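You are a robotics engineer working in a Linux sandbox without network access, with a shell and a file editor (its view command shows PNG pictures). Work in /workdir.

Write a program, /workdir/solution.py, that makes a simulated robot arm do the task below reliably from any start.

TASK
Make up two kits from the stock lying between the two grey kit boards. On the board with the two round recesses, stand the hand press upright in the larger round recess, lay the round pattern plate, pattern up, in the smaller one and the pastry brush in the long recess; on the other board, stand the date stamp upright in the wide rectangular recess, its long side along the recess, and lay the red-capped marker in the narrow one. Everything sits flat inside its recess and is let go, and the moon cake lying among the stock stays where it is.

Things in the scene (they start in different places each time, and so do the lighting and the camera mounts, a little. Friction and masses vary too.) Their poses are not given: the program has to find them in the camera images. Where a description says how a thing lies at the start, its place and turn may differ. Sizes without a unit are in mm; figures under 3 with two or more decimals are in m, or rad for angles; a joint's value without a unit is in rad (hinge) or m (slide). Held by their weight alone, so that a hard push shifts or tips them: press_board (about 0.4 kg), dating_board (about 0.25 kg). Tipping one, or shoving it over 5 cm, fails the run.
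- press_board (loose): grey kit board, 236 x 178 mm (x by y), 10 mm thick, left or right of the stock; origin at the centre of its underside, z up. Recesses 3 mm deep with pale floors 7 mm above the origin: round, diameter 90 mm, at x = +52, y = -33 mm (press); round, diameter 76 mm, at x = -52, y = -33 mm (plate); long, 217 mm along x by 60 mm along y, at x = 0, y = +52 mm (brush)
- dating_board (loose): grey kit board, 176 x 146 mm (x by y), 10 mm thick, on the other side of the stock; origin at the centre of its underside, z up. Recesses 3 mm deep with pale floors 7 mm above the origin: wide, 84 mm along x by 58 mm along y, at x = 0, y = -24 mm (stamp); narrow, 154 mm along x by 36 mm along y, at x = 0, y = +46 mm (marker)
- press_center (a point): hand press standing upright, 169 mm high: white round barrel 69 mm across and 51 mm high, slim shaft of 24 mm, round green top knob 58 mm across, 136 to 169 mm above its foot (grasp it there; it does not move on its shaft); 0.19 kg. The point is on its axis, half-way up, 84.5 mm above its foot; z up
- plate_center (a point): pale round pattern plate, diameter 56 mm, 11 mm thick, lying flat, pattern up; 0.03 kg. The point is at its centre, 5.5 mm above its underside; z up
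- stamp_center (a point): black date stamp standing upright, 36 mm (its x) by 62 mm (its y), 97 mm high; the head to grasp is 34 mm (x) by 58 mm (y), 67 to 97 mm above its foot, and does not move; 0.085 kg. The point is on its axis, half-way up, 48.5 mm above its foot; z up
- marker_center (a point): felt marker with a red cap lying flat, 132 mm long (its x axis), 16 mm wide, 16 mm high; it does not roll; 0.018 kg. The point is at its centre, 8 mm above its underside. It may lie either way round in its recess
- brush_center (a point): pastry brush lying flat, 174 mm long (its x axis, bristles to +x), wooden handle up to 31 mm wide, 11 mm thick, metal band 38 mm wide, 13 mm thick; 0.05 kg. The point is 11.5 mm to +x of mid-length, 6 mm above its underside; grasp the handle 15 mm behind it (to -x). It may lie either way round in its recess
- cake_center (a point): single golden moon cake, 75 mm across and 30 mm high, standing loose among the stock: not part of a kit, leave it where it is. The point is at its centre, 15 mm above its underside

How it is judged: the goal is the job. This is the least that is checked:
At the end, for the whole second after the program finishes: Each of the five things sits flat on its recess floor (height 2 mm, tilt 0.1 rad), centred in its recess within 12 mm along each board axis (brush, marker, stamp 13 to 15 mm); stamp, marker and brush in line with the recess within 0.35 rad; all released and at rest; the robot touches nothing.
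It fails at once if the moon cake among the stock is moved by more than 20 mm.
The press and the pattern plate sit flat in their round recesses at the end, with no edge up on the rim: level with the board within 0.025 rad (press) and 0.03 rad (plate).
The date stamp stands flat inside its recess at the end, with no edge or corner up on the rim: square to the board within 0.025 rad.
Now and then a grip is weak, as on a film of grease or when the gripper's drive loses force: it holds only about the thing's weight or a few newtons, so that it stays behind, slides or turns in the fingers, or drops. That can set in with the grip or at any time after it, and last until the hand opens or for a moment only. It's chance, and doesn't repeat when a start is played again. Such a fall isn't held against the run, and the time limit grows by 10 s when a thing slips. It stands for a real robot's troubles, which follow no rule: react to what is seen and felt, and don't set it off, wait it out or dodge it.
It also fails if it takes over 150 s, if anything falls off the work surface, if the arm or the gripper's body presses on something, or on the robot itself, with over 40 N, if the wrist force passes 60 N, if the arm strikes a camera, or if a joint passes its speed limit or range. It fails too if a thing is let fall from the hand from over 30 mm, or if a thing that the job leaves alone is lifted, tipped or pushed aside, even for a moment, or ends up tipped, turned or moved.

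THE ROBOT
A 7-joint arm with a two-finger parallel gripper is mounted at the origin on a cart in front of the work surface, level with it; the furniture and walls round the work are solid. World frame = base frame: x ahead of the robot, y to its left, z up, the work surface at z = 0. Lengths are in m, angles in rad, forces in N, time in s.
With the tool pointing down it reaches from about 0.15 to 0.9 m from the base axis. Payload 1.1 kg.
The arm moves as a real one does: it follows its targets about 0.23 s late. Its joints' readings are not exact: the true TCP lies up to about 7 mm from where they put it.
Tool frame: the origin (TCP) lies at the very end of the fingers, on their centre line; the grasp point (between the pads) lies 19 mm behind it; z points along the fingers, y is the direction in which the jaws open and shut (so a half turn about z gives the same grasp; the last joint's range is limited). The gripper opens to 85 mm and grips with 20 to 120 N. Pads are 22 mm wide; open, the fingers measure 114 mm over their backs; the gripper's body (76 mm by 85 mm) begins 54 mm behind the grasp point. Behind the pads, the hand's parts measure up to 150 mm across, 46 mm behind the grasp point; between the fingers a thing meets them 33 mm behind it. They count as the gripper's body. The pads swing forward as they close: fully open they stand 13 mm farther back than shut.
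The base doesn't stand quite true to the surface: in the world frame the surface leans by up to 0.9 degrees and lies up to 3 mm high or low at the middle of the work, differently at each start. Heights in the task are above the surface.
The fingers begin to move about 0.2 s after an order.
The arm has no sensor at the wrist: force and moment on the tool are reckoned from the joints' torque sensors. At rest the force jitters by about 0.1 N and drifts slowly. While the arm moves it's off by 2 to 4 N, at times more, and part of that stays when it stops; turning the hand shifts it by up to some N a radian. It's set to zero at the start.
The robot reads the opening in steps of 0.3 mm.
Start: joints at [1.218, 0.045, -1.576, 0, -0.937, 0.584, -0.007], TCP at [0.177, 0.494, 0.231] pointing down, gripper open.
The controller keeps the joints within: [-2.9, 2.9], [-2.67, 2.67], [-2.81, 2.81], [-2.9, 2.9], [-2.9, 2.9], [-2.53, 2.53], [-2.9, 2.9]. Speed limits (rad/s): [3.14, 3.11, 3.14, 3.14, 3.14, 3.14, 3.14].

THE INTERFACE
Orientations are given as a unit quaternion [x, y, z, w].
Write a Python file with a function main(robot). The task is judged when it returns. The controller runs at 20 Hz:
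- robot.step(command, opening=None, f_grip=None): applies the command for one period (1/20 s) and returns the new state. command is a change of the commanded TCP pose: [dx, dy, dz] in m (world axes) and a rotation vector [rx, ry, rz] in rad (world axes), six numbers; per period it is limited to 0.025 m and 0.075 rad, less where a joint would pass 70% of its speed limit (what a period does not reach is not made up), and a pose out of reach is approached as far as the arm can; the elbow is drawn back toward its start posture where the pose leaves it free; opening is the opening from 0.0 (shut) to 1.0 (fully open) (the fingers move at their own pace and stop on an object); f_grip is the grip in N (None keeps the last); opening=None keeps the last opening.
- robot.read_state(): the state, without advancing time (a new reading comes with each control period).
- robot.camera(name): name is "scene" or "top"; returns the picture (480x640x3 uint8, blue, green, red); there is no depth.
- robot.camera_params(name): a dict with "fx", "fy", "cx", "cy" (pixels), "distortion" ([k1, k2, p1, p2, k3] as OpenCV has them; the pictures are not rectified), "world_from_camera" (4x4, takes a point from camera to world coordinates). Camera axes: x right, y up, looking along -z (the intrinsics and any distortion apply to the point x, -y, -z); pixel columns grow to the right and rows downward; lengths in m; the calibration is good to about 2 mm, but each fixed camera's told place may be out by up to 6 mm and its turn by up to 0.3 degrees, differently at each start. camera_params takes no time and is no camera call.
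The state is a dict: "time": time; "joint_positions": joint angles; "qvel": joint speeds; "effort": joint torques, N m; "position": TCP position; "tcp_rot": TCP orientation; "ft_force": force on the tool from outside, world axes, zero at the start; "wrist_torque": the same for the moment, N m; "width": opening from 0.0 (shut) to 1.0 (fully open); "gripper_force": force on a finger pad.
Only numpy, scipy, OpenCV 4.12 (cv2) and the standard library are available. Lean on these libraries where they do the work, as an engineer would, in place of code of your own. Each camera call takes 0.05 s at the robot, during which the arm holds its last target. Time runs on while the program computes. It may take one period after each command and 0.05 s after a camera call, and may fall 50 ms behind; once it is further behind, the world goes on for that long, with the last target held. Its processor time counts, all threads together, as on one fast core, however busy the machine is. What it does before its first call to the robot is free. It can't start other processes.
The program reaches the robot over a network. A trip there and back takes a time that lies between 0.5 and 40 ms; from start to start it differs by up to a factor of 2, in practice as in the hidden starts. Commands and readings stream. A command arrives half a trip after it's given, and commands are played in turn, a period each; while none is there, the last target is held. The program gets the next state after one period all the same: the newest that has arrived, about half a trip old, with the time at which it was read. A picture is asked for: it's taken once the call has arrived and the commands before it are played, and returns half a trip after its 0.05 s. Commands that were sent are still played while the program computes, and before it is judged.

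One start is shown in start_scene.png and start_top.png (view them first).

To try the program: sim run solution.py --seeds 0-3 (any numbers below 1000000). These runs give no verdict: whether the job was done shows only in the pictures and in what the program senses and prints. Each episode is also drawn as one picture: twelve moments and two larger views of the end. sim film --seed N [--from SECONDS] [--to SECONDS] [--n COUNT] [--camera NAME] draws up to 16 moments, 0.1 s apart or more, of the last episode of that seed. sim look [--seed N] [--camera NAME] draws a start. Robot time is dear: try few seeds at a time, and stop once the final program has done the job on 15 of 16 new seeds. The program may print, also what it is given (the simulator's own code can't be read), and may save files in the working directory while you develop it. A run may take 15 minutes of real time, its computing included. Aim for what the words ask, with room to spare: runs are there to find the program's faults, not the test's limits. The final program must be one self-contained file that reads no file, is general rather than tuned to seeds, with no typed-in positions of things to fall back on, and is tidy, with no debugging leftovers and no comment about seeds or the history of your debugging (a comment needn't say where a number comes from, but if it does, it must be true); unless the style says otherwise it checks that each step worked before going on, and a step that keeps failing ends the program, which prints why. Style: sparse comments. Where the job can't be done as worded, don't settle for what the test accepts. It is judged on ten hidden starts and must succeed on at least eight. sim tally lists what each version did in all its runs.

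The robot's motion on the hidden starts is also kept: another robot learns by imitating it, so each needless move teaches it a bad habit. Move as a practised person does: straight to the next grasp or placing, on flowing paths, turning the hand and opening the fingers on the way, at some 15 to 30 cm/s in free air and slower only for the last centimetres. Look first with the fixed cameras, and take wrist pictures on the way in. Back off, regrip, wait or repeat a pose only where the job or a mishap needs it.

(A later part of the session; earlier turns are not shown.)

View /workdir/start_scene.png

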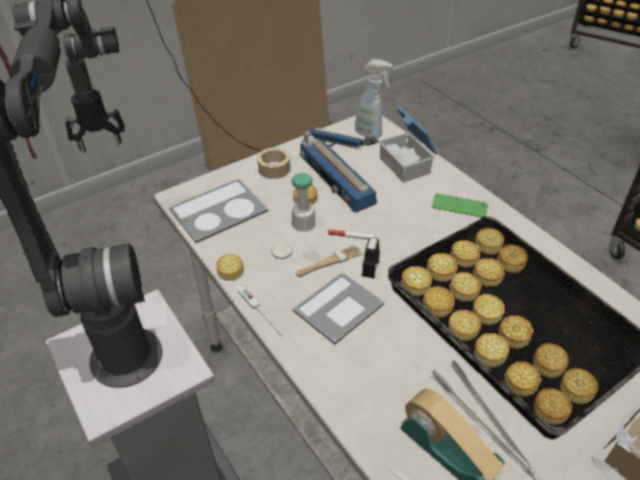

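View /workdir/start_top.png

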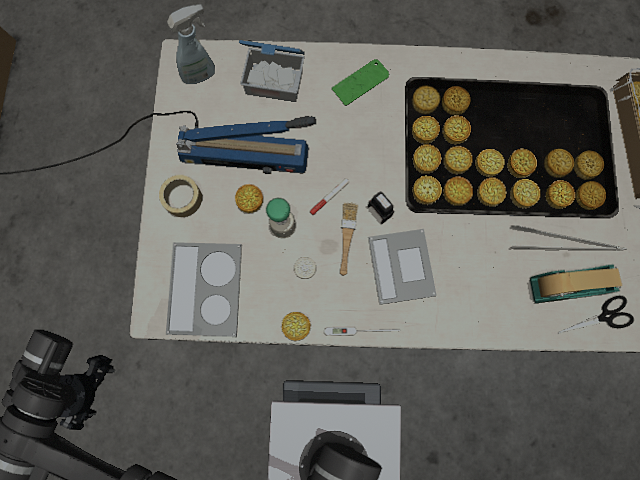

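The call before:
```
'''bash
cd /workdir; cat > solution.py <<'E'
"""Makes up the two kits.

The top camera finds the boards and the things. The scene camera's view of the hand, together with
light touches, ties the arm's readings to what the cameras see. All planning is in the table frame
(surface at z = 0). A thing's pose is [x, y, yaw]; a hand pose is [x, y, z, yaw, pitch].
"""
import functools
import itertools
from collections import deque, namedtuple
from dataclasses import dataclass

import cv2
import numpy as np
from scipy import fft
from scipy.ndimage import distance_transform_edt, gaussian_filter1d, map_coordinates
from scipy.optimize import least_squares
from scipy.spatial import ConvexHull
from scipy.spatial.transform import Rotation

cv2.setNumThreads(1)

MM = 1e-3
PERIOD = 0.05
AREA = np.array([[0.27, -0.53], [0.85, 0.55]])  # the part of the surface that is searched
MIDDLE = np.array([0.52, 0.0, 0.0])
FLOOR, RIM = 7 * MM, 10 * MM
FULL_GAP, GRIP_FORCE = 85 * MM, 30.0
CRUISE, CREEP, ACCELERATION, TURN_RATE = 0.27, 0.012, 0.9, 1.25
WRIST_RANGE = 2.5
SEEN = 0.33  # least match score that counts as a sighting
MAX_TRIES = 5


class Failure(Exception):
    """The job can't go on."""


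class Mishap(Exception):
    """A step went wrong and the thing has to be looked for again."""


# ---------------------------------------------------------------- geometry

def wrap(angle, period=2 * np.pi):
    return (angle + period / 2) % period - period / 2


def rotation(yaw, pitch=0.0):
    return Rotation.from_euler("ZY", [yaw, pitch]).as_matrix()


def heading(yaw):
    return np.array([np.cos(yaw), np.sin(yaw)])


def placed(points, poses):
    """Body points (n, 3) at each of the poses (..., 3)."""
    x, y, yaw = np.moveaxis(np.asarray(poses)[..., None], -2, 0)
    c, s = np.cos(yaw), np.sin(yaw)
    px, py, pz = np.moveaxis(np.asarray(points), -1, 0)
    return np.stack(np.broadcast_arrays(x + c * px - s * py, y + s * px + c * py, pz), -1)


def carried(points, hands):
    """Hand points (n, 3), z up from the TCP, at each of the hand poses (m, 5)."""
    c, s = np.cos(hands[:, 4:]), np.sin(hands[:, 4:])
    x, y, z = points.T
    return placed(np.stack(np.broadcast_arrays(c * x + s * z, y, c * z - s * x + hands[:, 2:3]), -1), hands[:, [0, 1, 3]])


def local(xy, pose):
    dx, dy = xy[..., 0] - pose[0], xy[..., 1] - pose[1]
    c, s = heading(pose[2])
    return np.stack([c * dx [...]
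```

View /workdir/pics/plan1.png

```text
0 2.25s cakes 2: ma(c17,99 h224,42) pl(c69,99 h48,117) pr(c99,99 h177,42) br(c31,21 h201,196) st(c99,99 h123,43) T31 plan0.11
1 1.95s cakes 2: br(c47,96 h227,50) ma(c51,99 h48,189) st(c86,99 h115,42) pl(c92,24 h129,42) pr(c99,99 h177,50) T31 plan0.10
2 1.53s cakes 2: br(c63,99 h224,117) pl(c57,23 h45,56) ma(c15,96 h187,50) pr(c99,99 h187,50) st(c77,99 h201,50) T30 plan0.08
3 2.09s cakes 2: br(c23,47 h228,50) pl(c30,20 h45,42) pr(c99,99 h177,42) ma(c43,99 h201,50) st(c99,99 h115,42) T28 plan0.09
4 1.68s cakes 2: ma(c38,41 h226,42) pl(c18,99 h48,117) st(c99,99 h112,43) br(c99,30 h129,50) pr(c99,99 h186,42) T30 plan0.10
5 1.95s cakes 2: br(c54,95 h221,50) pl(c32,15 h47,50) ma(c64,99 h68,117) st(c99,99 h115,42) pr(c99,99 h184,70) T29 plan0.11
6 1.47s cakes 2: br(c16,99 h225,50) ma(c13,99 h45,50) pl(c27,20 h48,50) pr(c99,99 h177,42) st(c66,99 h201,43) T28 plan0.09
7 1.60s cakes 2: pl(c67,99 h222,47) pr(c99,99 h177,50) ma(c28,99 h201,50) st(c99,99 h115,42) br(c84,21 h129,50) T32 plan0.10
8 1.52s cakes 2: ma(c17,92 h227,42) pl(c34,39 h48,189) br(c12,36 h151,70) pr(c99,99 h185,42) st(c99,99 h201,43) T29 plan0.12
9 1.47s cakes 2: ma(c28,99 h230,189) pl(c34,99 h48,70) br(c63,48 h43,42) pr(c99,99 h186,42) st(c99,99 h201,42) T32 plan0.09
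10 1.58s cakes 2: ma(c51,54 h224,42) br(c31,99 h84,50) st(c99,97 h114,43) pr(c99,99 h184,42) pl(c99,23 h201,50) T30 plan0.10
11 1.99s cakes 2: ma(c29,35 h231,70) br(c48,99 h48,117) pl(c52,20 h45,42) pr(c99,99 h177,50) st(c99,99 h201,43) T30 plan0.11
12 1.67s cakes 2: br(c82,43 h234,42) pr(c99,99 h186,117) ma(c38,99 h201,70) pl(c25,23 h48,42) st(c99,99 h107,42) T30 plan0.11
13 1.95s cakes 2: pl(c57,99 h227,42) br(c10,36 h43,70) ma(c58,99 h45,117) pr(c99,99 h187,42) st(c99,99 h201,50) T30 plan0.08
14 1.98s cakes 2: ma(c33,99 h233,50) pl(c33,95 h48,42) br(c15,24 h67,70) pr(c99,99 h186,70) st(c99,99 h201,50) T30 plan0.11
15 1.94s cakes 2: ma(c10,50 h225,189) br(c47,99 h68,42) pl(c36,24 h45,42) st(c99,99 h112,50) pr(c99,99 h184,42) T29 plan0.11
16 1.72s cakes 2: br(c16,69 h228,50) pl(c40,26 h45,42) ma(c70,99 h44,50) pr(c99,99 h187,50) st(c99,99 h201,42) T31 plan0.11
17 2.05s cakes 2: ma(c71,99 h224,42) br(c20,99 h68,70) pl(c28,20 h45,42) pr(c99,99 h177,42) st(c99,99 h201,43) T29 plan0.10
18 1.79s cakes 2: pl(c36,99 h225,42) br(c9,36 h46,50) pr(c99,99 h185,50) ma(c65,99 h201,42) st(c99,99 h115,42) T30 plan0.10
19 1.89s cakes 2: br(c80,71 h227,70) ma(c26,99 h45,50) st(c99,99 h115,42) pl(c32,23 h129,50) pr(c99,99 h177,42) T27 plan0.11
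```

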